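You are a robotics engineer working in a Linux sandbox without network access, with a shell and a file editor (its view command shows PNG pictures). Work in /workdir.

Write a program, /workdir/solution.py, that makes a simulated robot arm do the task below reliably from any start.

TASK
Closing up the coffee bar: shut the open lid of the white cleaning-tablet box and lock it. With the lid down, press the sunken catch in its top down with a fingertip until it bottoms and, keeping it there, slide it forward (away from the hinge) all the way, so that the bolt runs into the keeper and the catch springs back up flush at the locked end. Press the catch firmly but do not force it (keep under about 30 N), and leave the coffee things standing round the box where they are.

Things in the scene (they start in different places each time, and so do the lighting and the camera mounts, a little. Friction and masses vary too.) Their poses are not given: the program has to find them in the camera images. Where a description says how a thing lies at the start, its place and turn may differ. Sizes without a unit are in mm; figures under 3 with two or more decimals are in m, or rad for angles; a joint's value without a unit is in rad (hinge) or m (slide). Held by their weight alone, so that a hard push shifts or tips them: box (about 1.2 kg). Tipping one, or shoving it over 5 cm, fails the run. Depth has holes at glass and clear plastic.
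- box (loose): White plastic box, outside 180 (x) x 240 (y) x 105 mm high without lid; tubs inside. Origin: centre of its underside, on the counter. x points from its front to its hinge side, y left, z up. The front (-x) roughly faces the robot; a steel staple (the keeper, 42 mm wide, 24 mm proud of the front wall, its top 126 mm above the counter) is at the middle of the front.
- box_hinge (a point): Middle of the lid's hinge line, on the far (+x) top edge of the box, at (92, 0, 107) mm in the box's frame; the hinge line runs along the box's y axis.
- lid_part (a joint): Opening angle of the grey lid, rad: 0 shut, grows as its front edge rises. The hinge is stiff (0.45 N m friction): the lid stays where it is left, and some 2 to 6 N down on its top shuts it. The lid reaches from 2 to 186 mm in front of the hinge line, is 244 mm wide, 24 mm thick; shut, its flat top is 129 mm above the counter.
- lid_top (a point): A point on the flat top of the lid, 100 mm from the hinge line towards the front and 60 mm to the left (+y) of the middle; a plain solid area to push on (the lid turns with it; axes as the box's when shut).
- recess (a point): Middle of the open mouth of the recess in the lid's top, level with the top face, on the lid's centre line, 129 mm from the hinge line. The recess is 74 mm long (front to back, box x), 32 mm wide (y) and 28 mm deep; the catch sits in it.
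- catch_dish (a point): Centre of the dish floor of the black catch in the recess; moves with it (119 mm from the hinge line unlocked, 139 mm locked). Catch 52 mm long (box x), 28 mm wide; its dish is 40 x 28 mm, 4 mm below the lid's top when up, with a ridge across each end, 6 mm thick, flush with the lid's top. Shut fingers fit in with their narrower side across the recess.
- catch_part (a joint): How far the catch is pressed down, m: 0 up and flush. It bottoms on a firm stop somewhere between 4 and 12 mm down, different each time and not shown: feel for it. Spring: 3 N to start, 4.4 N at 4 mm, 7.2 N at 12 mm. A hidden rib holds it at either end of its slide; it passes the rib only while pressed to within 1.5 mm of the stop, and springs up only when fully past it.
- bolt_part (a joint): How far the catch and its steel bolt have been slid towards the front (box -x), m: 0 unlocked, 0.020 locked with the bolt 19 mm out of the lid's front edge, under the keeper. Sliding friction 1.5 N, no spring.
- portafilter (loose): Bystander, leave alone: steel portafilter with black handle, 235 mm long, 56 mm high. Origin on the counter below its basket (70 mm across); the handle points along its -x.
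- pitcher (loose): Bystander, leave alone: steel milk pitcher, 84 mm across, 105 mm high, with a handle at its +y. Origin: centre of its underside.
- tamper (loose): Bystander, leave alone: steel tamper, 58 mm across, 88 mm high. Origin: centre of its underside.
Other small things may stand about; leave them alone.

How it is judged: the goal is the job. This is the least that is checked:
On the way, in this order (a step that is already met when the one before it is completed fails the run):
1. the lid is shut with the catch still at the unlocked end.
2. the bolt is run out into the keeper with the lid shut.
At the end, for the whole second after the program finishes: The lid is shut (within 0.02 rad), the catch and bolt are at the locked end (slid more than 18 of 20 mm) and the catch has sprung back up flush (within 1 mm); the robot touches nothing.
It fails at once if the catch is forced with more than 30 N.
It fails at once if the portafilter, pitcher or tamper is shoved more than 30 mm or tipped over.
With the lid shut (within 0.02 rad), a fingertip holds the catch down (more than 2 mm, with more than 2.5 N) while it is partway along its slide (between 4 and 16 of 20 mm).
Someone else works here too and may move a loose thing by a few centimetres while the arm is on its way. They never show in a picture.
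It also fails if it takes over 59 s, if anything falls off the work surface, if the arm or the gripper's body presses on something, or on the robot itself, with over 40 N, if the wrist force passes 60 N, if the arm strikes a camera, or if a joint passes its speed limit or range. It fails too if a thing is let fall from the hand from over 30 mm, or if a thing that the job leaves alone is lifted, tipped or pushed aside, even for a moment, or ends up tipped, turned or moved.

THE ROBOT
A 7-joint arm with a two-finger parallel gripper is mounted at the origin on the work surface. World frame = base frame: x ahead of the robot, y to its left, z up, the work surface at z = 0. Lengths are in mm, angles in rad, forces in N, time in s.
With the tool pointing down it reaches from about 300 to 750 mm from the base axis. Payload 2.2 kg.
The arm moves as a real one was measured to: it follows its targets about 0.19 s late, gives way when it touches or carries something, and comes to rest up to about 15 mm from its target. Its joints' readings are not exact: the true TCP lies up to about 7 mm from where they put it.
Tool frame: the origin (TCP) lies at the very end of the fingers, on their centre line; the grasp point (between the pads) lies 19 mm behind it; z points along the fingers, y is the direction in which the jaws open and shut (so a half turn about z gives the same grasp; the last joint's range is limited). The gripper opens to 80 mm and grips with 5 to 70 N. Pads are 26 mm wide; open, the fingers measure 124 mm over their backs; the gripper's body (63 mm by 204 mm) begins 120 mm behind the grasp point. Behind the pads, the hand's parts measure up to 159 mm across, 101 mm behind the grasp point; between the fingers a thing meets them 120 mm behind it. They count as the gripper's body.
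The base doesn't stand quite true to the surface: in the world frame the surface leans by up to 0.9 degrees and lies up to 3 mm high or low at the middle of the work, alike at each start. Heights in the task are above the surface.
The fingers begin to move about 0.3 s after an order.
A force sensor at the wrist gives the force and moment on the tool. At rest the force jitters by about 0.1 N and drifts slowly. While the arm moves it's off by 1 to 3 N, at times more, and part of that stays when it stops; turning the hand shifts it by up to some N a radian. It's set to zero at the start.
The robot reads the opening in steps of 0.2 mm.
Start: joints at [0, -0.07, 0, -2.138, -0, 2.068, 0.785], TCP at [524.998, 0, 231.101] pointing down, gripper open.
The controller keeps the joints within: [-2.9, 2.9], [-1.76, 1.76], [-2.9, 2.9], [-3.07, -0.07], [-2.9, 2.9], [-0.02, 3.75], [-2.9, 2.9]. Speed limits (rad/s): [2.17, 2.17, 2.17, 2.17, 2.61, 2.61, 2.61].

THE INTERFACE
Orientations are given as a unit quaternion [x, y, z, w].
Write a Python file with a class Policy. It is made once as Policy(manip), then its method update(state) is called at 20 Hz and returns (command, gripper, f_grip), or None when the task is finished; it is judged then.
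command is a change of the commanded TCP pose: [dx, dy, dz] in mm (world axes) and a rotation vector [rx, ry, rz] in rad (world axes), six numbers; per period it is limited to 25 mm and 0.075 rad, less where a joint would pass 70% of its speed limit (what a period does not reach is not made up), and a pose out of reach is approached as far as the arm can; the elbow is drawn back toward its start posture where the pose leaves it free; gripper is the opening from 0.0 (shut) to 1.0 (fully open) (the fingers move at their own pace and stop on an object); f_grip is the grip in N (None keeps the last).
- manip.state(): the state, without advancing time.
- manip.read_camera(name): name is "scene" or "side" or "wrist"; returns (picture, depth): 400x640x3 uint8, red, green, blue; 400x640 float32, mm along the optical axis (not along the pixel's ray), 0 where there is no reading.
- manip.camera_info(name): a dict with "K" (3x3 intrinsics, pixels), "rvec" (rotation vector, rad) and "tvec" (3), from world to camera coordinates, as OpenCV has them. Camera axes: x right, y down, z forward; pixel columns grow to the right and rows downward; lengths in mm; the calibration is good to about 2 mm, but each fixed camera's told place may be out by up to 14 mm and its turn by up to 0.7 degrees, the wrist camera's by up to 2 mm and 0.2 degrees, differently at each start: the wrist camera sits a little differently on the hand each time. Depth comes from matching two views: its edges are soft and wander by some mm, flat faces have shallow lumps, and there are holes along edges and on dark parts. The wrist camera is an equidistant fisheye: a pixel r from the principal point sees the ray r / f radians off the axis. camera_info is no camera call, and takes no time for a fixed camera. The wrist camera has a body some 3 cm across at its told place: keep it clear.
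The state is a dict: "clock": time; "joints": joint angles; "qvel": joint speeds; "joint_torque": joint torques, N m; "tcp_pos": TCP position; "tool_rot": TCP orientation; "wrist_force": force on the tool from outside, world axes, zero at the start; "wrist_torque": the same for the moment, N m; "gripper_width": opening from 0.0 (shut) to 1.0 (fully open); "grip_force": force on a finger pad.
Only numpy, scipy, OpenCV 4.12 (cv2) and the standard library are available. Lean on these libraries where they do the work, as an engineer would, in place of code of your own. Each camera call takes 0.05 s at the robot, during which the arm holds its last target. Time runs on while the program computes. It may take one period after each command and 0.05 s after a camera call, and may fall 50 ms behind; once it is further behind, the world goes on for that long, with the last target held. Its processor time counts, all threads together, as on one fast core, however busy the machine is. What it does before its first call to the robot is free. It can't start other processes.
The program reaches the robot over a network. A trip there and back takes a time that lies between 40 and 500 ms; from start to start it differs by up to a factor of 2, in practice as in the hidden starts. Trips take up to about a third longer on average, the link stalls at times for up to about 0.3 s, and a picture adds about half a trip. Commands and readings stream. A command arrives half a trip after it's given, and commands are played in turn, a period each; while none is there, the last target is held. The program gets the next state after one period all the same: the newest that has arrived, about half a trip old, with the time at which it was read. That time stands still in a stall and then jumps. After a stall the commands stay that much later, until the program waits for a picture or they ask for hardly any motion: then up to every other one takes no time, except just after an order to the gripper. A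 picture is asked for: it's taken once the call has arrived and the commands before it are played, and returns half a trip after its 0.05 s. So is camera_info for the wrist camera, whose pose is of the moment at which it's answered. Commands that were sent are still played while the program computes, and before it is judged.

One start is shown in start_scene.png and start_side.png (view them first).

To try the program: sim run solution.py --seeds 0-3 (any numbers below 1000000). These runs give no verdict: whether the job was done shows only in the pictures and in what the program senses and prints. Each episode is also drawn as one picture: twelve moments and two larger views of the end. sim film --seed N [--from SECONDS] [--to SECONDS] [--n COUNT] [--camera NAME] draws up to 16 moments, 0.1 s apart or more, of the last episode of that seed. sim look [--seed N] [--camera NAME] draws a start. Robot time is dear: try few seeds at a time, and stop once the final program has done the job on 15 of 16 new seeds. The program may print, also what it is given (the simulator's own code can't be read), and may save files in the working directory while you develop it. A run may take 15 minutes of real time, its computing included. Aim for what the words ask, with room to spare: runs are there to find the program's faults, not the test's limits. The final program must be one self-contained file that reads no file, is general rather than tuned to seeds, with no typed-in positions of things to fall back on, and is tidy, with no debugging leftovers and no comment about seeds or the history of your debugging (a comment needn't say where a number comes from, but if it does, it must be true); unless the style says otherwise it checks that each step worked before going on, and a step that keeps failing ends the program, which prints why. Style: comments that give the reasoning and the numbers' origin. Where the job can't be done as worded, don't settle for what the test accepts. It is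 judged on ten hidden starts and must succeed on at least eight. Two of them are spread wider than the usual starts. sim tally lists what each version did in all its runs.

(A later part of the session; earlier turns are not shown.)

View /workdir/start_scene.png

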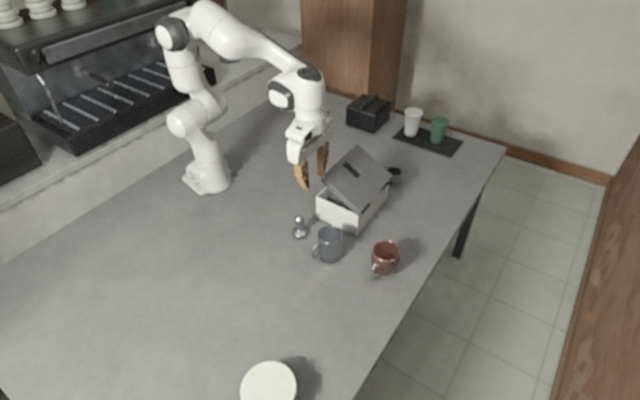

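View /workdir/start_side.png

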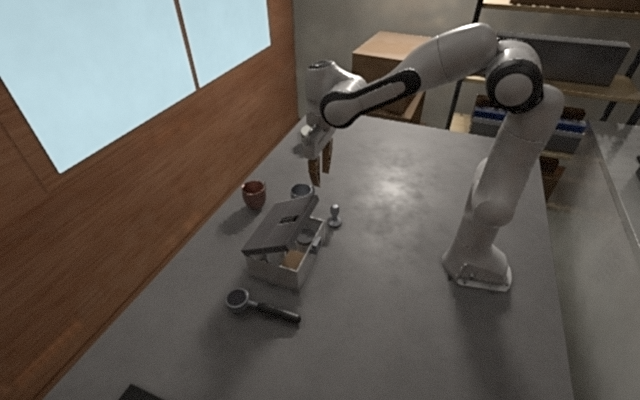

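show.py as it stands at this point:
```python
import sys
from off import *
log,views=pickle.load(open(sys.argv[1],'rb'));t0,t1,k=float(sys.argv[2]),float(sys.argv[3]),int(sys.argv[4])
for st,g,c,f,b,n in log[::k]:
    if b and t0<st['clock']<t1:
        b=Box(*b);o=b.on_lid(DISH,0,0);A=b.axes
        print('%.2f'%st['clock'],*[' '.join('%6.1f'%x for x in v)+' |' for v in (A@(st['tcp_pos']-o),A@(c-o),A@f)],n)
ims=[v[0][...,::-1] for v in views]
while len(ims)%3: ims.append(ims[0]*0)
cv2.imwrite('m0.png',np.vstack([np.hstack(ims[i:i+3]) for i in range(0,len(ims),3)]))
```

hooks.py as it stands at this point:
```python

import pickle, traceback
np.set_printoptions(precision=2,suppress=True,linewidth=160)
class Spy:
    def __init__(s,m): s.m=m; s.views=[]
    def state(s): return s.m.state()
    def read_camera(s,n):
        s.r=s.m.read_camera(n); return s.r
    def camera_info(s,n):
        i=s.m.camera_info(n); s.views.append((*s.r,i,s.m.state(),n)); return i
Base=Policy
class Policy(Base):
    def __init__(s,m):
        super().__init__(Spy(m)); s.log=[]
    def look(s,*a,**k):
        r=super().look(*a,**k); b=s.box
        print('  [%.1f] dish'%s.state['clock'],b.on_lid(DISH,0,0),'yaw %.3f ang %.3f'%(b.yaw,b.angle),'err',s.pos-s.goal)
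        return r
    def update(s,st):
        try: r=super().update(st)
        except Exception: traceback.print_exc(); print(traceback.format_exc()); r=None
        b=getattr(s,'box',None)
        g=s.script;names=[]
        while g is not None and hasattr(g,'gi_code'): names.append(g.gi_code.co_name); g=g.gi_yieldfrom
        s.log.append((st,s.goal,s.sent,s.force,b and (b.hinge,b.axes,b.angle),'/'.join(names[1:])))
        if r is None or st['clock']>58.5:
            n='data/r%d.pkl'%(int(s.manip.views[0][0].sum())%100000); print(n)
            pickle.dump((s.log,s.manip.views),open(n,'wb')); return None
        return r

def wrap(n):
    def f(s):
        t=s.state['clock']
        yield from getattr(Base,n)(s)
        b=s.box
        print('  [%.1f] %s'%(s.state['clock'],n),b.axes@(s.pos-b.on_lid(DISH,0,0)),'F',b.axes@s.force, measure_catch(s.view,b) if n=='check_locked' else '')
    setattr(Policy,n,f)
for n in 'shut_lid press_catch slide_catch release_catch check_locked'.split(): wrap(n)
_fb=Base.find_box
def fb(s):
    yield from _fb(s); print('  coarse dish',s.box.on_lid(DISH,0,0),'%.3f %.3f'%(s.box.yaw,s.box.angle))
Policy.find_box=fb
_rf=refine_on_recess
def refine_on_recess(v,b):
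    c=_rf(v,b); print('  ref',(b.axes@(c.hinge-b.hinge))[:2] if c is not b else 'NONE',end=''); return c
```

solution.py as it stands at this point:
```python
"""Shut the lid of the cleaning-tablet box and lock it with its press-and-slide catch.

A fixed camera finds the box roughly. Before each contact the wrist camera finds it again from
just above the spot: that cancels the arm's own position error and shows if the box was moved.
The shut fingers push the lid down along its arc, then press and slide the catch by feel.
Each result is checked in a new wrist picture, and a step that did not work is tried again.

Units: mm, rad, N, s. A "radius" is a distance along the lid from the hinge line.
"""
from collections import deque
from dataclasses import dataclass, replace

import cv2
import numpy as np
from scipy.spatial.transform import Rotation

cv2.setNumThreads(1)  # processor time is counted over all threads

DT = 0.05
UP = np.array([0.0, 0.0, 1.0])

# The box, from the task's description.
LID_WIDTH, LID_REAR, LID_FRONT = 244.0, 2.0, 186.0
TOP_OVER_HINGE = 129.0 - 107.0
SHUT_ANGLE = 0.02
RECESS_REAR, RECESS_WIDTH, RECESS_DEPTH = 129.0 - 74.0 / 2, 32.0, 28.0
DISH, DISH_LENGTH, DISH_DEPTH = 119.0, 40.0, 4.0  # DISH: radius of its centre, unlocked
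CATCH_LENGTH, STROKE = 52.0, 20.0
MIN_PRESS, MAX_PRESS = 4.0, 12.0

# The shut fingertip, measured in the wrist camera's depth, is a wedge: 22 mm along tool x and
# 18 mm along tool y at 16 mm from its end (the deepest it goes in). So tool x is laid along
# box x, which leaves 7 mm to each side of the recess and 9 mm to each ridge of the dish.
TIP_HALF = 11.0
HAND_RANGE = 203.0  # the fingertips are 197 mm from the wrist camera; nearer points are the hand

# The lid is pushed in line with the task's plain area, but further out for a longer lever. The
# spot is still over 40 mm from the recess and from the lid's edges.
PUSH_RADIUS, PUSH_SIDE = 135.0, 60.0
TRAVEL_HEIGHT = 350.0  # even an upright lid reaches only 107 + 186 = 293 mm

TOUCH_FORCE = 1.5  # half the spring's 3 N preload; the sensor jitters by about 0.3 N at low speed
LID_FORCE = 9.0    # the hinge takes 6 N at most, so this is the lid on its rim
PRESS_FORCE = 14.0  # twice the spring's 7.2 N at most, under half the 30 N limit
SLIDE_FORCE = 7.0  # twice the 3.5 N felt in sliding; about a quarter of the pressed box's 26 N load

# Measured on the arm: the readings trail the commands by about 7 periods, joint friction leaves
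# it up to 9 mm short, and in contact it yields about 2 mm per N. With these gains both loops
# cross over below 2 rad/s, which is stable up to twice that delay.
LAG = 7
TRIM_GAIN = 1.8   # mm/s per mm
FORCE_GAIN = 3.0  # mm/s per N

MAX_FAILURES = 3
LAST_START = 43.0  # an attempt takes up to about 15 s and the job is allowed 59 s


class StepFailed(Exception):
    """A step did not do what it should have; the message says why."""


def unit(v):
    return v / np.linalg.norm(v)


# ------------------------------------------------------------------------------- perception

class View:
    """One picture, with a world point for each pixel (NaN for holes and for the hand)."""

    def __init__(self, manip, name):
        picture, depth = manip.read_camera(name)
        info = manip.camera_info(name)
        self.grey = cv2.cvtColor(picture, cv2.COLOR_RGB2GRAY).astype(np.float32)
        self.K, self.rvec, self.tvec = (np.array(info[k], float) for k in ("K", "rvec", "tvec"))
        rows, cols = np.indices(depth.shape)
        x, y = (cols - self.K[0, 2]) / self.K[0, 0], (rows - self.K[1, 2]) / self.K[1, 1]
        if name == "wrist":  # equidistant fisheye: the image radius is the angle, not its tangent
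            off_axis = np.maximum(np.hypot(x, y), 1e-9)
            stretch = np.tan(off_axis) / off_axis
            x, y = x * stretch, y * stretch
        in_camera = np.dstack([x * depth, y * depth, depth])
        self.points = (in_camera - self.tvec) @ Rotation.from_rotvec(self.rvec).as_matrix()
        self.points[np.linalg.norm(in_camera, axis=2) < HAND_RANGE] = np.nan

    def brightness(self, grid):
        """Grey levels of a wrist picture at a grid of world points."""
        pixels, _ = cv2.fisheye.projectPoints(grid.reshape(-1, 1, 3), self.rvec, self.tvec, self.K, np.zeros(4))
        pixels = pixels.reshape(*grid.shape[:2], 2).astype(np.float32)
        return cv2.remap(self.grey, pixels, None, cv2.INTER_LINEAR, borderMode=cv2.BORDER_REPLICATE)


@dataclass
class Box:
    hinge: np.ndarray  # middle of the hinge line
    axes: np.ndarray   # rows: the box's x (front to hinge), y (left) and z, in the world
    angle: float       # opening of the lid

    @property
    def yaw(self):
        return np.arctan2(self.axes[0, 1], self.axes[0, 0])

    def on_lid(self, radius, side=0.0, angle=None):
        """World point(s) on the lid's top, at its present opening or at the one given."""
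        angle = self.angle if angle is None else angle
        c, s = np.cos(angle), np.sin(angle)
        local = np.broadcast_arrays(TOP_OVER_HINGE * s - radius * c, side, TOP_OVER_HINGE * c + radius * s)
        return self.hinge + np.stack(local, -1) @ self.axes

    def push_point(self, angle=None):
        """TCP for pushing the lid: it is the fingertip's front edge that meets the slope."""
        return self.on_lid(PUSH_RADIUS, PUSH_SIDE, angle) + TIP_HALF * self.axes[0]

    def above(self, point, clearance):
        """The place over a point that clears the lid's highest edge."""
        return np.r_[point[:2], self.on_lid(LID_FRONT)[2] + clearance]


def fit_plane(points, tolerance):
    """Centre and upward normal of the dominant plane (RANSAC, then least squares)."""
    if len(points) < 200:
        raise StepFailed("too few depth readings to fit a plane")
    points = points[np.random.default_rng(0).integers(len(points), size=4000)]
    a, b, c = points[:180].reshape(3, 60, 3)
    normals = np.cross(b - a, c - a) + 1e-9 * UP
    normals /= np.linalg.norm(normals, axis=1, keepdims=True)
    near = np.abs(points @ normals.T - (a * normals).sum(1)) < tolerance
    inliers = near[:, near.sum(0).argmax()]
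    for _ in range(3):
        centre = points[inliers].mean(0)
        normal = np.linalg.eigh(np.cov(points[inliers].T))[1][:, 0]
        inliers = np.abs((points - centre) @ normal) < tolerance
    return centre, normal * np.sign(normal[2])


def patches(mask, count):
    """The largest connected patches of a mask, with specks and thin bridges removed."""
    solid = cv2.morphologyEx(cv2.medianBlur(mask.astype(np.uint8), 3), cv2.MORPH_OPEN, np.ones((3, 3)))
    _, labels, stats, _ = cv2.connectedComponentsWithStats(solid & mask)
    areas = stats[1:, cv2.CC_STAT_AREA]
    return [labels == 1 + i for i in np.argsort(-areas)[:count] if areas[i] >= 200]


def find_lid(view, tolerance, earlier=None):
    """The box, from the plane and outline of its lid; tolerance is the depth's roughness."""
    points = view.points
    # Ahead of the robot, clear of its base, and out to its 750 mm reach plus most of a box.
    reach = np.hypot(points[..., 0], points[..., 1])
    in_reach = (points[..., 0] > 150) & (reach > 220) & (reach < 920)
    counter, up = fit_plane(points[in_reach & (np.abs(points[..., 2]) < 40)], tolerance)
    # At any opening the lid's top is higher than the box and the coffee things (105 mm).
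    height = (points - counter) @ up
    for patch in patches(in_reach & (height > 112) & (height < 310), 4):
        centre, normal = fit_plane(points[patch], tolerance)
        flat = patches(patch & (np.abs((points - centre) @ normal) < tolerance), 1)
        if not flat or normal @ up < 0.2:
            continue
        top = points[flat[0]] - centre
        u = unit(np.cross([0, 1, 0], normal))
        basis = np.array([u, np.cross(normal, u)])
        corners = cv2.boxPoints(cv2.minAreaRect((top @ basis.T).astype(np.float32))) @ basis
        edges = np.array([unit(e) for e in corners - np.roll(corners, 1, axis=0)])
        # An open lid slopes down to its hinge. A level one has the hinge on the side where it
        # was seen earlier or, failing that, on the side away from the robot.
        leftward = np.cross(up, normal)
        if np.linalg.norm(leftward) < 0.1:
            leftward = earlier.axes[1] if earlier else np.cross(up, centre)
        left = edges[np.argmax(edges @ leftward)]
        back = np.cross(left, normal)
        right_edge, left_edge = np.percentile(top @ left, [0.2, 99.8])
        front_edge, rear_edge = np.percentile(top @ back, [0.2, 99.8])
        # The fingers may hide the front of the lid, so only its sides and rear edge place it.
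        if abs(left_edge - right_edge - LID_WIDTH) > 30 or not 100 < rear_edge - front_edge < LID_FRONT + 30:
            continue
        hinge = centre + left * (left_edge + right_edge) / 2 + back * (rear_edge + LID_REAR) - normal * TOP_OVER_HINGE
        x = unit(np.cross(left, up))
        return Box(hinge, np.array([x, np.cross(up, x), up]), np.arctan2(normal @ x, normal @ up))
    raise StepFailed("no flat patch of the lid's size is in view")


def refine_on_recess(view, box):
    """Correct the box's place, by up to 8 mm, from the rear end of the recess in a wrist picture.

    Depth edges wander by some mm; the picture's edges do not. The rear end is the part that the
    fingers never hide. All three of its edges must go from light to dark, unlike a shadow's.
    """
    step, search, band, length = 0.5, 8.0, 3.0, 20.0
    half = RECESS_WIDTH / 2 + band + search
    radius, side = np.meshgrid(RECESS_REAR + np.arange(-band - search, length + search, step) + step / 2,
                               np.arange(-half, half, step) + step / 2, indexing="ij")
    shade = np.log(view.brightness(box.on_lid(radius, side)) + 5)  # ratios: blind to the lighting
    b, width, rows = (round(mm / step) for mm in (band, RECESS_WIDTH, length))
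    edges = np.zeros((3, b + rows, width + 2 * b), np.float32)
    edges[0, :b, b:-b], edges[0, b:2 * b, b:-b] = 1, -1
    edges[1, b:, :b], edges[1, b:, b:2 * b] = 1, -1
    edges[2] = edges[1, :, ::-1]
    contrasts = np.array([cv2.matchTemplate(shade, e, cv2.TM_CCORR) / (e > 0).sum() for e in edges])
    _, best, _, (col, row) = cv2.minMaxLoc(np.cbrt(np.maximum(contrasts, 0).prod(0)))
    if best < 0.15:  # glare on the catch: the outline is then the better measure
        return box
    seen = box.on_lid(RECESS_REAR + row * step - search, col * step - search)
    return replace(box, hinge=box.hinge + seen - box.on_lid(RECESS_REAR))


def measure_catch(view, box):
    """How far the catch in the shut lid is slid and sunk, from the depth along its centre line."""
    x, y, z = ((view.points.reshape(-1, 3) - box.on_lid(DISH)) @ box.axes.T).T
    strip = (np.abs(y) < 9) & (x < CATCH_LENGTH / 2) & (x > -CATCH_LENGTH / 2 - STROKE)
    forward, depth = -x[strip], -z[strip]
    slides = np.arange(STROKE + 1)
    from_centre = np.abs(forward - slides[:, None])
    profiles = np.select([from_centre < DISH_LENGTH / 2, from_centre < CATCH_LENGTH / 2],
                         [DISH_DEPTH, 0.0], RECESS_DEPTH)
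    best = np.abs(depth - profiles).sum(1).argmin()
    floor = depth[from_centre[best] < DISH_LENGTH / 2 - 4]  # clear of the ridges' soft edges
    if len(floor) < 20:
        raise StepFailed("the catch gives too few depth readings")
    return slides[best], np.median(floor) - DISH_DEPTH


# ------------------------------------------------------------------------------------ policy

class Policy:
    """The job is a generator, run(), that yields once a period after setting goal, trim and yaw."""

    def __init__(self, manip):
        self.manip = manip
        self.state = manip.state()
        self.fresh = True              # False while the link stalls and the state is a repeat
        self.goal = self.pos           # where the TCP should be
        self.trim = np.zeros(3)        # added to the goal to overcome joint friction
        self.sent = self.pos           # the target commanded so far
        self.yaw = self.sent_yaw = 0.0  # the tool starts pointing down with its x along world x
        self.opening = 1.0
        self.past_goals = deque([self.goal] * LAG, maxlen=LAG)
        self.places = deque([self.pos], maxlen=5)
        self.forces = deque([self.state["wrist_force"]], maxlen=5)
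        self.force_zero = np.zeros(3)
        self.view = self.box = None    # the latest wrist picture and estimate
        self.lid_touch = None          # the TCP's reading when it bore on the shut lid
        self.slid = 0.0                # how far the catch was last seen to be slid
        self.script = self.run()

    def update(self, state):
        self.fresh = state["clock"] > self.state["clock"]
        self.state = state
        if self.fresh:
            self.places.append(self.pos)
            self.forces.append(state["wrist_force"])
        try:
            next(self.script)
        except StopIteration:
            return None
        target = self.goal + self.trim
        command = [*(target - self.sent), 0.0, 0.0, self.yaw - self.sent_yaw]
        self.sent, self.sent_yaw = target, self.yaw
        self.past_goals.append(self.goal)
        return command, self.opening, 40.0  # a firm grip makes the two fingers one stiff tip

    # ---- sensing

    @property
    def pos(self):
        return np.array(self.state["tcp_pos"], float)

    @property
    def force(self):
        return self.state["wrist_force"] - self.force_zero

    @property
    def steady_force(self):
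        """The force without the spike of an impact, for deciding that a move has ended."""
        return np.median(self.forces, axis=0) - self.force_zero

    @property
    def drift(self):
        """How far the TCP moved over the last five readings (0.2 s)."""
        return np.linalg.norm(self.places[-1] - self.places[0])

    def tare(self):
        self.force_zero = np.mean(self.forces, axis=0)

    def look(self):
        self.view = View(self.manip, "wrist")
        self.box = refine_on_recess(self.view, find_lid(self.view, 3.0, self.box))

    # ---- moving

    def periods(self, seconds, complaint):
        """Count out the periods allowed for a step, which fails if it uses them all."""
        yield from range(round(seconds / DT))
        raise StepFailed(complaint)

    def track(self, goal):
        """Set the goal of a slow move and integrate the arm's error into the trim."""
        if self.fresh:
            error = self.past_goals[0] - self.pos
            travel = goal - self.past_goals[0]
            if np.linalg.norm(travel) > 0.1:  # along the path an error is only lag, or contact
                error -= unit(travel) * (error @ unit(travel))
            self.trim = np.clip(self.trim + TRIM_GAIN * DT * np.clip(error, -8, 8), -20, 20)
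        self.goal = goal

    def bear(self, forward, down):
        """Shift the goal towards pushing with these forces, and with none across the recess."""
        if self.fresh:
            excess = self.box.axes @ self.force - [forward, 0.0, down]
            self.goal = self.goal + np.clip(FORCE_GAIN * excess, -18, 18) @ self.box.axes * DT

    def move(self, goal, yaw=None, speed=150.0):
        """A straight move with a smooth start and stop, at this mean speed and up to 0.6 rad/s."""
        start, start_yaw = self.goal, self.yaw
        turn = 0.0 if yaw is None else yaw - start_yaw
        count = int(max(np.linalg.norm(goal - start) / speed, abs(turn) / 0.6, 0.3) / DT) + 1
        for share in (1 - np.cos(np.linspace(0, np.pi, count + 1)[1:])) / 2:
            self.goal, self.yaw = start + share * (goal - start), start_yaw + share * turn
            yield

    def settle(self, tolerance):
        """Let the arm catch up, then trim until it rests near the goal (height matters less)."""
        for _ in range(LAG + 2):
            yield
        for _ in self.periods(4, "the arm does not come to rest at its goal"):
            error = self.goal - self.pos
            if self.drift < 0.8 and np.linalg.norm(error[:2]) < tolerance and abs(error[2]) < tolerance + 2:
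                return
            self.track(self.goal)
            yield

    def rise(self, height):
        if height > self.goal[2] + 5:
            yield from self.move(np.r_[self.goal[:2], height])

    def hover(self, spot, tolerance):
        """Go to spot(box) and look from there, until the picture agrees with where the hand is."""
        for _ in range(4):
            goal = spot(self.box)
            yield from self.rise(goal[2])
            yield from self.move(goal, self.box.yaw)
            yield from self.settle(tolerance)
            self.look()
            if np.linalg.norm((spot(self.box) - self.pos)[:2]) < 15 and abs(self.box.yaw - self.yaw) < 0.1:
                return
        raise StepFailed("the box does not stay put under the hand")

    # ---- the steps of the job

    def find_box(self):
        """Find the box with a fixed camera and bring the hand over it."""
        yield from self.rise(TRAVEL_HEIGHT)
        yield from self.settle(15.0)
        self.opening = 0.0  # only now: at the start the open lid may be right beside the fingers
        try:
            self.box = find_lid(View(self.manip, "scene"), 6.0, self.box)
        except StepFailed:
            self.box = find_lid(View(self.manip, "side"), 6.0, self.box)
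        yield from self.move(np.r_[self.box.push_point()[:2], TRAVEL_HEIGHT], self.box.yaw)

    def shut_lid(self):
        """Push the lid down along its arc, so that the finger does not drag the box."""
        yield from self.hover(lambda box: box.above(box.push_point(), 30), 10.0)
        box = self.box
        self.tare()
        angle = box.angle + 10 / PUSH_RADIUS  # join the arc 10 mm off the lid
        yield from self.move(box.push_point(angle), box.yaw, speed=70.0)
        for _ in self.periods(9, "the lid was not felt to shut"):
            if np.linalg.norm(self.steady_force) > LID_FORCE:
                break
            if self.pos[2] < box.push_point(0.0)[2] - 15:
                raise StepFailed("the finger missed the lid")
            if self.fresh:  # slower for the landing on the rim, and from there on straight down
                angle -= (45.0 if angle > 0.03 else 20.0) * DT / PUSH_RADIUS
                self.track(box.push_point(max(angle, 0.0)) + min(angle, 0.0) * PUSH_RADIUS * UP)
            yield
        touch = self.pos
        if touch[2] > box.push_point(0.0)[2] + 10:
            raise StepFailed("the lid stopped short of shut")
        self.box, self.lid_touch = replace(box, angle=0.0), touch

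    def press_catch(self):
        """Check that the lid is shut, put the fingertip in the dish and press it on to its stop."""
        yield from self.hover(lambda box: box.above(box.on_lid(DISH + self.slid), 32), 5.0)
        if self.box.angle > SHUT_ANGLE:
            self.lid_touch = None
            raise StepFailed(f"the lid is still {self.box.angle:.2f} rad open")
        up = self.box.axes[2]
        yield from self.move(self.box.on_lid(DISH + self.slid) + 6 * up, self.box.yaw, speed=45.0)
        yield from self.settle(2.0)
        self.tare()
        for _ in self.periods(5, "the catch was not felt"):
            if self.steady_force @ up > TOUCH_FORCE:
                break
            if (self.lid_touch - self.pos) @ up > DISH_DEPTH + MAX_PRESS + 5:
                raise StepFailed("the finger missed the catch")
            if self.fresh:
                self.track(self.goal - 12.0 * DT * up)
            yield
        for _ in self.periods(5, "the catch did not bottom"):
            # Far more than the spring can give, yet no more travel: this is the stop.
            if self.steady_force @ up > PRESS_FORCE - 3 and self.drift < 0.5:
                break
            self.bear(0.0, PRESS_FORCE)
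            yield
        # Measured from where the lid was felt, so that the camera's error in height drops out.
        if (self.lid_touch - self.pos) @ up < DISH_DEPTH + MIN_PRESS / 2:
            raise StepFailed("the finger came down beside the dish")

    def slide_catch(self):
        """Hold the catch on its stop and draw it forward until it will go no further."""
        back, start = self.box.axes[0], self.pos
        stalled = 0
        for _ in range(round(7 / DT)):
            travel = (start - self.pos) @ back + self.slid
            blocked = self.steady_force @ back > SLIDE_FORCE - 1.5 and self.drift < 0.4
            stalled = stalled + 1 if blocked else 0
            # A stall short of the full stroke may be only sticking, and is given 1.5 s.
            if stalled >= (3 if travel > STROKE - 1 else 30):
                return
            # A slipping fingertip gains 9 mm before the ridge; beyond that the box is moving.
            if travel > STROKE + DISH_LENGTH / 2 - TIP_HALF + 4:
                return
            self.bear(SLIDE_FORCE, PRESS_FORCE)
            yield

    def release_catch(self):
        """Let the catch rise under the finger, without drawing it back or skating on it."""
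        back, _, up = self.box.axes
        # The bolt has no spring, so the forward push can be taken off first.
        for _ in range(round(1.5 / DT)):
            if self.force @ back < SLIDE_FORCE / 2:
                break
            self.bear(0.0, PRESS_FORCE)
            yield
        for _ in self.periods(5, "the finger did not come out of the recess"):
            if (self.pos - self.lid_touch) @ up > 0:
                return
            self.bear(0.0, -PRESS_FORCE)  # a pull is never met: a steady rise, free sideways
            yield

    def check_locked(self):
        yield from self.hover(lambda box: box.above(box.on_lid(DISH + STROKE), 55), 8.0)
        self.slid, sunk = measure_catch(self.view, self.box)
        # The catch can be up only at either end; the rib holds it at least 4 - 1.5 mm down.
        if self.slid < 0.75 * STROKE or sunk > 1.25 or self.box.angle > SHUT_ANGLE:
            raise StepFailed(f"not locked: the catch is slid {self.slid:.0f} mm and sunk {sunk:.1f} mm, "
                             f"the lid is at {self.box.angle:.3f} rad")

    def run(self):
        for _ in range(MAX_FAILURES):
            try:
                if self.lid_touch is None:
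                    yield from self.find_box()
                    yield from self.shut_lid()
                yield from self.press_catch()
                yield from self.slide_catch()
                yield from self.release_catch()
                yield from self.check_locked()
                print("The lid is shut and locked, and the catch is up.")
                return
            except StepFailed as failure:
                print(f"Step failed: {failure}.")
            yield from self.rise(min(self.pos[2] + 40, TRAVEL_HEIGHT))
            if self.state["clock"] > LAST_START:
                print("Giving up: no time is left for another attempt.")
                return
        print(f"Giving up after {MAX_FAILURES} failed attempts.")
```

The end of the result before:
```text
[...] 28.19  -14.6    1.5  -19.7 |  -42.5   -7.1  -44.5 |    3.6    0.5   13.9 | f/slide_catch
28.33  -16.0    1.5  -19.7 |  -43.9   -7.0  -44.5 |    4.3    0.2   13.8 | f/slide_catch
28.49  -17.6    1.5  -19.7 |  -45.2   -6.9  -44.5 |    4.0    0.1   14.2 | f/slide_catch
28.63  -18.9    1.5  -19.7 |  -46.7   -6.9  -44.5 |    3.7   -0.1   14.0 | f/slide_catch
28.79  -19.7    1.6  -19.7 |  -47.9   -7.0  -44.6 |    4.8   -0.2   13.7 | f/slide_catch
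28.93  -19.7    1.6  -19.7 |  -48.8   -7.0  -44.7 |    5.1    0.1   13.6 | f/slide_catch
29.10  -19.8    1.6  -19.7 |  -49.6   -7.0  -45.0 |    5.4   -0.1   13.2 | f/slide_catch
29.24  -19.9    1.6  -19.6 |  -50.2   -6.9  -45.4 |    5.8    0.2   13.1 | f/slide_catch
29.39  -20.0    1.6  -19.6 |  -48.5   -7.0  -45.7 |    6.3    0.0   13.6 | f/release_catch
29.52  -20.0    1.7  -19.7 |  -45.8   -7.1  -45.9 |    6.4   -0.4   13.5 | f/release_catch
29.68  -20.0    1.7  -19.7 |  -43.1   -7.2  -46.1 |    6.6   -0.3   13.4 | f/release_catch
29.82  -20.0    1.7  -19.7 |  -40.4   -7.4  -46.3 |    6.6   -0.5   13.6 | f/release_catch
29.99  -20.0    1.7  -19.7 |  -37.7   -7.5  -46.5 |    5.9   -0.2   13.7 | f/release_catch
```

```bash
cd /workdir; python3 - <<'E'
s=open('solution.py').read()
def rep(a,b):
    global s
    assert s.count(a)==1,a
    s=s.replace(a,b)
def between(a,b,new):
    global s
    i=s.index(a);j=s.index(b,i);s=s[:i]+new+s[j:]
between("    def bear(","    def rise(",'''    def bear(self, forward, down):
        """Shift the goal towards pushing with these forces, and with none across the recess."""
        if self.fresh:
            excess = self.box.axes @ self.force - [forward, 0.0, down]
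            step = np.clip(FORCE_GAIN * excess, -18, 18) @ self.box.axes * DT
            self.goal = self.goal + step + SPLAY * step[2] * unit(self.pos * [1, 1, 0])

    def move(self, goal, yaw=None, speed=150.0):
        """A straight move with a smooth start and stop, at this mean speed and up to 0.6 rad/s."""
        start, start_yaw, start_trim = self.goal, self.yaw, self.trim
        turn = 0.0 if yaw is None else yaw - start_yaw
        count = int(max(np.linalg.norm(goal - start) / speed, abs(turn) / 0.6, 0.3) / DT) + 1
        for share in (1 - np.cos(np.linspace(0, np.pi, count + 1)[1:])) / 2:
            self.goal, self.yaw = start + share * (goal - start), start_yaw + share * turn
            self.trim = (1 - share) * start_trim  # it suited the friction of the last direction only
            yield

    def settle(self, tolerance):
        """Let the arm catch up, then trim until it rests within tolerance along the tool's axes."""
        for _ in range(LAG + 2):
            yield
        for _ in self.periods(4, "the arm does not come to rest at its goal"):
            error = Rotation.from_rotvec(-self.yaw * UP).apply(self.goal - self.pos)
            if self.drift < 0.8 and np.all(np.abs(error) < tolerance):
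                return
            self.track(self.goal)
            yield

''')
rep("FORCE_GAIN = 3.0  # mm/s per N\n","""FORCE_GAIN = 3.0  # mm/s per N
# Bearing down, the arm was also felt to push away from its base, by up to 4.8 N. Drawing the
# target in by this many mm per mm that it is lowered takes most of that away.
SPLAY = 0.4
""")
rep("def hover(self, spot, tolerance):","def hover(self, spot):")
rep("yield from self.settle(tolerance)","yield from self.settle(9.0)")
rep("30), 10.0)","30))");rep("32), 5.0)","32))");rep("55), 8.0)","55))")
rep("yield from self.settle(2.0)","yield from self.settle([4.5, 2.0, 6.0])  # well inside the 9 and 7 mm of room")
between("    def slide_catch(","    def check_locked(",'''    def slide_catch(self, extra):
        """Hold the catch on its stop and draw it forward to its end.

        The box can slip on the counter at 5 N, little more than the catch takes, so force does
        not mark the end. Travel does: the finger stops on a stall near the full stroke, or at
        most a little (plus extra) beyond it.
        """
        back, start = self.box.axes[0], self.pos
        for _ in range(round(8 / DT)):
            left_to_go = STROKE + WIND_UP + extra - self.slid - (start - self.pos) @ back
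            if left_to_go < -0.3 or (left_to_go < extra + 1.0 and self.drift < 0.2):
                return
            self.bear(SLIDE_FORCE if left_to_go > 5 else END_FORCE, PRESS_FORCE)
            yield

    def release_catch(self):
        """Let the catch rise under the finger, without drawing it back or skating on it."""
        back, _, up = self.box.axes
        # The bolt has no spring, so the forward push can be taken off first.
        for _ in range(round(1.5 / DT)):
            if self.force @ back < SLIDE_FORCE / 2:
                break
            self.bear(0.0, PRESS_FORCE)
            yield
        for _ in self.periods(5, "the finger did not come out of the recess"):
            if (self.pos - self.lid_touch) @ up > 0:
                return
            # Asking for a pull gives a steady rise. A slight lean keeps the catch at its end.
            self.bear(0.25 * self.force @ up, -PRESS_FORCE)
            yield

''')
rep("\n\n# Measured on the arm","\nEND_FORCE = 6.0\nWIND_UP = 1.2\n\n# Measured on the arm")
rep("for _ in range(MAX_FAILURES):","for failures in range(MAX_FAILURES):")
rep("self.slide_catch()","self.slide_catch(extra=4.0 * failures)  # in case the fingertip slipped")
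open('solution.py','w').write(s)
h=open('hooks.py').read().replace("def f(s):","def f(s,**k):").replace("(Base,n)(s)","(Base,n)(s,**k)")
h=h.replace("n='data/r%d.pkl'%(int(s.manip.views[0][0].sum())%100000)","n='data/r%d.pkl'%((int(s.manip.views[0][0].sum())+len(s.log))%100000)")
open('hooks.py','w').write(h)
E
for f in 11 19; do cat solution.py hooks.py > dev.py; echo "PRESS_FORCE=$f" >> dev.py; sim run dev.py --seeds 3 | tee o.txt; python3 show.py $(grep -o 'data/r.*pkl' o.txt) 10 26 4; done
```

```text
seed 3: ran (25.22 s, 0.06 s of it while the program computed)
  peaks (forces smoothed over 0.04 s; joint_speed as a share of its limit): {'wrist_N': 13.63, 'joint_speed': 0.3}
  printed:
      coarse dish [590.93 -56.3  112.88] 0.112 0.547
      ref [-0.  -0.5]  [3.6] dish [597.97 -61.78 129.98] yaw 0.088 ang 0.541 err [ 0.8  -1.65 -3.02]
      [8.1] shut_lid [-10.    60.37  -1.56] F [-3.55  0.36  9.96] 
      ref [ 0.5 -1. ]  [10.6] dish [599.91 -61.81 128.97] yaw 0.089 ang 0.001 err [0.41 1.49 0.27]
      [14.9] press_catch [ -0.58   0.24 -12.94] F [-2.69  0.37  9.8 ] 
      [18.2] slide_catch [-21.52   0.75 -13.16] F [ 4.71 -0.27 10.4 ] 
      [22.2] release_catch [-22.15  -0.04  -0.06] F [-0.16  0.17  0.14] 
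      ref [ 0. -1.]  [23.3] dish [597.   -62.37 129.  ] yaw 0.086 ang 0.001 err [ 1.38  0.54 -2.03]
      [23.3] check_locked [-15.71   0.28  53.25] F [0.11 0.07 0.09] (np.float64(20.0), np.float64(-0.3248212002229307))
    The lid is shut and locked, and the catch is up.
    data/r95262.pkl
seed 3 drawn, picture: /workdir/pics/film_11_3.png
1 run
10.08   -0.8   -0.7   31.1 |    2.3    3.4   33.8 |    0.2    0.1   -0.1 | f/press_catch/hover/settle
10.31   -0.0    0.5   31.8 |    2.4    3.3   34.0 |   -0.0   -0.4    0.2 | f/press_catch/hover/settle
10.50    0.5    1.1   32.2 |    2.3    2.9   34.0 |    0.0    0.0    0.6 | f/press_catch/hover/settle
11.23   -1.2    1.6   33.5 |    0.3    2.3   27.8 |    0.1   -0.3    0.1 | f/press_catch/move
11.39   -1.2    1.6   33.4 |    0.1    0.8   13.4 |    0.1   -0.2    0.3 | f/press_catch/move
11.62   -2.2    1.8   30.0 |    0.0   -0.0    6.1 |    0.4    0.2    0.3 | f/press_catch/move
11.84   -4.1    1.9   17.7 |    0.0   -0.0    6.1 |    0.3    0.6   -0.4 | f/press_catch/settle
12.04   -3.5    0.7    7.3 |    0.0   -0.0    6.1 |    0.2    0.0   -0.4 | f/press_catch/settle
12.24   -3.4    0.4    5.7 |    1.0   -0.1    6.3 |    0.3   -0.0    0.2 | f/press_catch/settle
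12.44   -3.2    0.4    5.7 |    2.2   -0.2    3.9 |   -0.0    0.0    0.2 | f/press_catch
12.62   -3.2    0.3    5.7 |    3.3   -0.4    1.5 |   -0.3   -0.3   -0.1 | f/press_catch
12.84   -2.8    0.2    5.4 |    4.4   -0.4   -0.9 |   -0.2    0.3    0.2 | f/press_catch
13.01   -2.3    0.1    3.6 |    5.3   -0.5   -3.3 |    0.0    0.1    0.2 | f/press_catch
13.23   -1.6    0.1    0.4 |    6.0   -0.5   -5.7 |   -0.3   -0.2   -0.0 | f/press_catch
13.44   -1.1    0.1   -2.3 |    6.5   -0.6   -8.1 |    0.2    0.1    0.1 | f/press_catch
13.63   -0.6    0.1   -4.6 |    6.8   -0.6  -10.5 |   -0.3    0.3    1.0 | f/press_catch
13.84   -0.6    0.1   -4.8 |    5.8   -0.4  -13.5 |   -1.1    0.3    2.3 | f/press_catch
14.04   -0.6    0.1   -5.1 |    3.7   -0.0  -17.1 |   -1.4    0.3    3.0 | f/press_catch
14.24   -0.5    0.1   -6.6 |    1.3    0.5  -20.7 |   -1.7    0.3    3.1 | f/press_catch
14.43   -0.5    0.2   -8.5 |   -1.1    1.0  -24.3 |   -1.6    0.4    4.1 | f/press_catch
14.64   -0.6    0.2  -10.9 |   -3.6    1.5  -27.9 |   -1.8    0.0    4.7 | f/press_catch
14.84   -0.6    0.3  -12.9 |   -5.9    1.9  -30.8 |   -3.0    0.2    8.9 | f/press_catch
14.93   -0.6    0.2  -12.9 |   -7.9    2.1  -31.5 |   -2.7    0.4    9.8 | f/slide_catch
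15.23   -0.6    0.3  -13.2 |   -9.5    2.2  -31.2 |   -3.0    0.2   11.7 | f/slide_catch
15.43   -0.6    0.3  -13.2 |  -12.8    2.4  -30.4 |   -2.3    0.6   12.3 | f/slide_catch
15.62   -0.8    0.3  -13.2 |  -16.2    2.6  -29.7 |   -1.3    0.4   12.1 | f/slide_catch
15.84   -0.9    0.4  -13.2 |  -19.7    2.8  -29.5 |   -0.0    0.3   11.0 | f/slide_catch
16.04   -1.0    0.4  -13.1 |  -23.4    2.8  -29.7 |    0.9    0.1   10.4 | f/slide_catch
16.21   -1.2    0.4  -13.1 |  -26.8    3.0  -30.4 |    2.3    0.1    9.8 | f/slide_catch
16.44   -2.5    0.5  -13.1 |  -29.7    3.2  -31.0 |    2.6    0.5    9.9 | f/slide_catch
16.64   -5.3    0.5  -13.1 |  -32.7    3.4  -31.5 |    2.2    0.5   10.5 | f/slide_catch
16.84   -8.1    0.6  -13.1 |  -35.4    3.5  -31.9 |    3.0    0.6   10.1 | f/slide_catch
17.02  -10.4    0.6  -13.2 |  -38.1    3.8  -32.2 |    2.9    0.3   10.8 | f/slide_catch
17.23  -13.1    0.6  -13.2 |  -40.6    4.0  -32.4 |    3.0    0.1   10.8 | f/slide_catch
17.42  -15.4    0.7  -13.2 |  -43.1    3.9  -32.6 |    2.8   -0.2   11.0 | f/slide_catch
17.64  -18.1    0.7  -13.2 |  -45.3    3.8  -32.7 |    3.0   -0.0   11.0 | f/slide_catch
17.81  -20.0    0.7  -13.2 |  -47.0    3.7  -32.6 |    2.9    0.2   11.1 | f/slide_catch
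18.04  -21.4    0.8  -13.2 |  -48.7    3.7  -32.6 |    3.9   -0.3   10.8 | f/slide_catch
18.23  -21.5    0.8  -13.1 |  -47.9    3.6  -32.9 |    4.7   -0.1   10.5 | f/release_catch
18.44  -22.4    0.8  -13.1 |  -45.1    3.7  -33.1 |    4.2    0.4   10.6 | f/release_catch
18.62  -23.8    0.8  -13.1 |  -42.6    3.7  -33.5 |    4.2    0.0   10.5 | f/release_catch
18.82  -23.8    0.8  -13.1 |  -40.2    3.6  -33.8 |    4.2   -0.3   10.4 | f/release_catch
19.03  -23.8    0.9  -13.1 |  -37.8    3.4  -34.1 |    3.9   -0.7   10.9 | f/release_catch
19.23  -23.7    0.9  -13.1 |  -35.7    3.0  -34.5 |    3.7   -0.7   10.3 | f/release_catch
19.43  -23.7    0.9  -13.1 |  -33.6    2.6  -34.8 |    3.7   -0.9   10.6 | f/release_catch
19.64  -23.7    0.9  -13.1 |  -31.7    2.2  -34.3 |    3.1   -0.7   10.3 | f/release_catch
19.84  -23.5    0.8  -13.0 |  -30.0    1.5  -30.7 |    2.7   -0.4   10.2 | f/release_catch
20.03  -23.4    0.8  -13.0 |  -29.2    1.0  -27.1 |    1.0   -0.2   10.6 | f/release_catch
20.22  -23.2    0.7  -12.9 |  -29.0    0.8  -23.5 |   -0.0    0.1    9.6 | f/release_catch
20.41  -23.2    0.7  -12.7 |  -28.7    0.7  -19.9 |    0.4    0.4    7.8 | f/release_catch
20.61  -23.2    0.7  -12.5 |  -27.7    0.5  -16.3 |    1.2    0.4    6.2 | f/release_catch
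20.82  -23.2    0.6  -11.8 |  -26.5    0.2  -12.7 |    0.8    0.2    5.3 | f/release_catch
21.03  -23.1    0.6  -10.0 |  -25.3   -0.0   -9.1 |    0.6    0.3    4.6 | f/release_catch
21.22  -23.0    0.5   -8.3 |  -24.3   -0.2   -5.5 |    0.3    0.3    4.0 | f/release_catch
21.43  -23.0    0.5   -6.4 |  -23.5   -0.5   -1.9 |    0.0    0.1    3.5 | f/release_catch
21.62  -22.9    0.4   -4.7 |  -22.7   -0.7    1.7 |   -0.4   -0.1    2.0 | f/release_catch
21.84  -23.6    0.3   -4.1 |  -21.2   -0.9    5.3 |   -0.1    0.1    0.0 | f/release_catch
22.02  -23.5    0.2   -2.7 |  -19.8   -1.1    8.9 |   -0.2    0.4   -0.3 | f/release_catch
22.24  -21.7   -0.1    0.8 |  -20.9   -1.2   21.9 |   -0.2    0.1   -0.1 | f/check_locked/hover/rise/move
22.43  -20.1   -0.4    4.0 |  -26.1   -1.0   55.3 |   -0.4    0.0    0.3 | f/check_locked/hover/rise/move
22.63  -18.7   -0.7    8.2 |  -21.6   -0.5   55.3 |    0.1    0.1   -0.5 | f/check_locked/hover/move
22.84  -19.0   -1.2   33.0 |  -20.1   -0.4   55.3 |    0.5   -0.1    0.2 | f/check_locked/hover/settle
23.04  -18.8   -1.1   52.5 |  -20.1   -0.4   55.3 |    0.1    0.2    0.8 | f/check_locked/hover/settle
23.24  -18.6   -0.1   53.3 |  -20.2   -0.4   55.5 |   -0.0    0.4   -0.2 | f/check_locked/hover/settle
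seed 3: ran (28.53 s, 0.06 s of it while the program computed)
  peaks (forces smoothed over 0.04 s; joint_speed as a share of its limit): {'wrist_N': 19.87, 'joint_speed': 0.3}
  printed:
      coarse dish [590.93 -56.3  112.88] 0.112 0.547
      ref [-0.  -0.5]  [3.6] dish [597.97 -61.78 129.98] yaw 0.088 ang 0.541 err [ 0.8  -1.65 -3.02]
      [8.1] shut_lid [-10.    60.37  -1.56] F [-3.55  0.36  9.96] 
      ref [ 0.5 -1. ]  [10.6] dish [599.91 -61.81 128.97] yaw 0.089 ang 0.001 err [0.41 1.49 0.27]
      [15.9] press_catch [ -0.86   0.46 -13.76] F [-1.19  0.04 16.62] 
      [20.7] slide_catch [-21.66   1.02 -14.12] F [ 5.26 -0.08 18.73] 
      [25.5] release_catch [-21.34   0.49  -0.09] F [ 0.11 -0.2  -0.17] 
      ref [ 0.5 -1. ]  [26.6] dish [598.54 -62.02 129.06] yaw 0.080 ang 0.001 err [ 2.44  0.35 -2.63]
      [26.6] check_locked [-16.24  -0.32  52.6 ] F [ 0.2   0.22 -0.19] (np.float64(20.0), np.float64(-0.4794570449329685))
    The lid is shut and locked, and the catch is up.
    data/r95328.pkl
seed 3 drawn, picture: /workdir/pics/film_12_3.png
1 run
10.08   -0.8   -0.7   31.1 |    2.3    3.4   33.8 |    0.2    0.1   -0.1 | f/press_catch/hover/settle
10.31   -0.0    0.5   31.8 |    2.4    3.3   34.0 |   -0.0   -0.4    0.2 | f/press_catch/hover/settle
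10.50    0.5    1.1   32.2 |    2.3    2.9   34.0 |    0.0    0.0    0.6 | f/press_catch/hover/settle
11.23   -1.2    1.6   33.5 |    0.3    2.3   27.8 |    0.1   -0.3    0.1 | f/press_catch/move
11.39   -1.2    1.6   33.4 |    0.1    0.8   13.4 |    0.1   -0.2    0.3 | f/press_catch/move
11.62   -2.2    1.8   30.0 |    0.0   -0.0    6.1 |    0.4    0.2    0.3 | f/press_catch/move
11.84   -4.1    1.9   17.7 |    0.0   -0.0    6.1 |    0.3    0.6   -0.4 | f/press_catch/settle
12.04   -3.5    0.7    7.3 |    0.0   -0.0    6.1 |    0.2    0.0   -0.4 | f/press_catch/settle
12.24   -3.4    0.4    5.7 |    1.0   -0.1    6.3 |    0.3   -0.0    0.2 | f/press_catch/settle
12.44   -3.2    0.4    5.7 |    2.2   -0.2    3.9 |   -0.0    0.0    0.2 | f/press_catch
12.62   -3.2    0.3    5.7 |    3.3   -0.4    1.5 |   -0.3   -0.3   -0.1 | f/press_catch
12.84   -2.8    0.2    5.4 |    4.4   -0.4   -0.9 |   -0.2    0.3    0.2 | f/press_catch
13.01   -2.3    0.1    3.6 |    5.3   -0.5   -3.3 |    0.0    0.1    0.2 | f/press_catch
13.23   -1.6    0.1    0.4 |    6.0   -0.5   -5.7 |   -0.3   -0.2   -0.0 | f/press_catch
13.44   -1.1    0.1   -2.3 |    6.5   -0.6   -8.1 |    0.2    0.1    0.1 | f/press_catch
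13.63   -0.6    0.1   -4.6 |    6.8   -0.6  -10.5 |   -0.3    0.3    1.0 | f/press_catch
13.84   -0.6    0.1   -4.8 |    5.8   -0.4  -13.5 |   -1.1    0.3    2.3 | f/press_catch
14.04   -0.6    0.1   -5.1 |    3.7   -0.0  -17.1 |   -1.4    0.3    3.0 | f/press_catch
14.24   -0.5    0.1   -6.6 |    1.3    0.5  -20.7 |   -1.7    0.3    3.1 | f/press_catch
14.43   -0.5    0.2   -8.5 |   -1.1    1.0  -24.3 |   -1.6    0.4    4.1 | f/press_catch
14.64   -0.6    0.2  -10.9 |   -3.6    1.5  -27.9 |   -1.8    0.0    4.7 | f/press_catch
14.84   -0.6    0.3  -12.9 |   -6.2    1.9  -31.5 |   -3.0    0.2    8.9 | f/press_catch
14.93   -0.6    0.2  -12.9 |   -8.5    2.3  -34.2 |   -2.7    0.4    9.8 | f/press_catch
15.23   -0.6    0.3  -13.3 |  -10.1    2.5  -36.0 |   -3.0    0.2   12.1 | f/press_catch
15.43   -0.7    0.3  -13.4 |  -13.0    3.1  -39.5 |   -2.5    0.6   13.6 | f/press_catch
15.62   -0.7    0.4  -13.5 |  -15.5    3.5  -42.4 |   -1.9    0.4   15.0 | f/press_catch
15.84   -0.9    0.4  -13.7 |  -17.2    3.9  -44.5 |   -1.5    0.2   16.2 | f/press_catch
16.04   -0.9    0.5  -13.9 |  -20.6    4.0  -45.7 |   -1.3    0.0   17.5 | f/slide_catch
16.21   -1.0    0.5  -13.9 |  -24.5    4.2  -46.5 |   -0.7    0.0   18.0 | f/slide_catch
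16.44   -1.1    0.6  -14.0 |  -28.2    4.3  -46.7 |    0.2    0.4   18.5 | f/slide_catch
16.64   -1.2    0.6  -14.0 |  -31.9    4.5  -47.0 |    1.1    0.6   18.5 | f/slide_catch
16.84   -1.4    0.6  -14.0 |  -35.0    4.7  -47.6 |    2.9    0.6   17.7 | f/slide_catch
17.02   -1.6    0.7  -14.0 |  -37.5    5.1  -48.5 |    3.9    0.5   17.9 | f/slide_catch
17.23   -2.0    0.7  -14.0 |  -39.3    5.4  -49.4 |    4.7    0.3   17.7 | f/slide_catch
17.42   -3.8    0.8  -14.0 |  -41.1    5.5  -50.0 |    4.4    0.1   18.1 | f/slide_catch
17.64   -5.9    0.9  -14.1 |  -42.8    5.6  -50.5 |    4.7    0.1   18.4 | f/slide_catch
17.81   -6.8    0.8  -14.1 |  -44.1    5.7  -50.7 |    4.7    0.3   18.6 | f/slide_catch
18.04   -7.9    0.9  -14.1 |  -45.5    5.6  -50.8 |    4.9   -0.2   18.9 | f/slide_catch
18.23   -9.0    0.9  -14.1 |  -46.6    5.5  -50.8 |    5.2   -0.2   19.0 | f/slide_catch
18.44  -10.3    0.9  -14.1 |  -47.7    5.6  -50.7 |    4.8    0.2   19.1 | f/slide_catch
18.62  -11.4    0.9  -14.1 |  -48.7    5.6  -50.8 |    5.2    0.1   19.1 | f/slide_catch
18.82  -12.5    0.9  -14.1 |  -49.9    5.6  -50.9 |    4.9   -0.0   18.9 | f/slide_catch
19.03  -13.6    0.9  -14.1 |  -51.1    5.6  -50.8 |    4.9   -0.1   19.3 | f/slide_catch
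19.23  -14.6    0.9  -14.1 |  -52.4    5.5  -50.9 |    4.7   -0.2   18.9 | f/slide_catch
19.43  -15.7    1.0  -14.1 |  -53.7    5.4  -50.8 |    4.9   -0.3   19.2 | f/slide_catch
19.64  -16.9    1.0  -14.2 |  -54.8    5.3  -50.7 |    5.0   -0.1   19.3 | f/slide_catch
19.84  -18.2    0.9  -14.1 |  -55.4    5.3  -50.6 |    5.3    0.1   19.2 | f/slide_catch
20.03  -19.4    1.0  -14.1 |  -56.0    5.4  -50.6 |    4.8    0.2   19.1 | f/slide_catch
20.22  -20.4    1.0  -14.1 |  -56.7    5.5  -50.6 |    4.8    0.2   18.8 | f/slide_catch
20.41  -21.1    1.0  -14.1 |  -57.5    5.6  -50.7 |    4.8    0.2   18.9 | f/slide_catch
20.61  -21.7    1.0  -14.1 |  -58.1    5.7  -50.7 |    5.4    0.3   19.1 | f/slide_catch
20.82  -21.7    1.0  -14.1 |  -55.9    5.7  -50.8 |    5.4    0.1   19.1 | f/release_catch
21.03  -21.7    1.0  -14.1 |  -52.6    5.6  -51.0 |    5.8    0.1   18.8 | f/release_catch
21.22  -21.7    1.0  -14.1 |  -49.5    5.5  -51.3 |    5.6   -0.3   18.6 | f/release_catch
21.43  -21.7    1.1  -14.1 |  -46.4    5.2  -51.5 |    5.4   -0.7   18.9 | f/release_catch
21.62  -21.7    1.1  -14.1 |  -43.4    4.8  -51.8 |    5.0   -0.9   18.5 | f/release_catch
21.84  -21.5    1.1  -14.0 |  -40.7    4.5  -52.1 |    4.3   -0.6   18.1 | f/release_catch
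22.02  -21.5    1.1  -13.9 |  -38.6    4.1  -52.8 |    3.7   -0.5   17.6 | f/release_catch
22.24  -21.2    1.1  -14.0 |  -38.6    3.5  -49.2 |    1.7   -0.3   18.8 | f/release_catch
22.43  -21.1    1.0  -14.1 |  -39.8    3.2  -45.6 |   -0.0   -0.0   20.2 | f/release_catch
22.63  -21.1    1.0  -13.8 |  -40.8    2.8  -42.0 |    1.0    0.0   18.2 | f/release_catch
22.84  -21.2    1.0  -13.7 |  -40.9    2.6  -38.4 |    2.0    0.1   16.1 | f/release_catch
23.04  -21.2    0.9  -13.5 |  -40.3    2.5  -34.8 |    2.7    0.3   14.2 | f/release_catch
23.24  -21.3    0.9  -13.2 |  -38.9    2.3  -31.2 |    3.6    0.3   11.9 | f/release_catch
23.43  -21.4    0.9  -13.0 |  -36.6    2.0  -27.6 |    4.3   -0.2    9.6 | f/release_catch
23.64  -21.5    0.9  -12.7 |  -33.9    1.8  -24.0 |    4.3    0.1    7.9 | f/release_catch
23.83  -22.1    0.9  -12.5 |  -31.2    1.5  -20.4 |    3.7    0.2    6.6 | f/release_catch
24.03  -22.6    0.9  -12.3 |  -28.7    1.2  -16.8 |    3.2   -0.0    5.2 | f/release_catch
24.24  -22.4    0.8  -10.9 |  -26.5    0.9  -13.2 |    2.2    0.1    4.9 | f/release_catch
24.42  -22.3    0.8   -9.1 |  -24.6    0.6   -9.6 |    1.5   -0.2    4.1 | f/release_catch
24.62  -22.2    0.7   -7.2 |  -23.1    0.2   -6.0 |    1.2   -0.1    3.9 | f/release_catch
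24.82  -22.1    0.7   -5.3 |  -21.7   -0.1   -2.4 |    0.7   -0.0    2.5 | f/release_catch
25.04  -22.4    0.6   -4.5 |  -20.2   -0.3    1.2 |    0.5    0.4    1.3 | f/release_catch
25.23  -22.9    0.8   -4.0 |  -18.7   -0.4    4.8 |    0.1    0.5   -0.3 | f/release_catch
25.42  -22.4    0.7   -2.1 |  -17.2   -0.6    8.4 |   -0.0    0.3   -0.0 | f/release_catch
25.63  -20.4    0.4    1.6 |  -19.5   -0.6   27.2 |    0.2   -0.3    0.0 | f/check_locked/hover/rise/move
25.84  -18.6    0.2    5.2 |  -23.8   -0.4   55.3 |    0.2    0.0   -0.1 | f/check_locked/hover/rise/move
```

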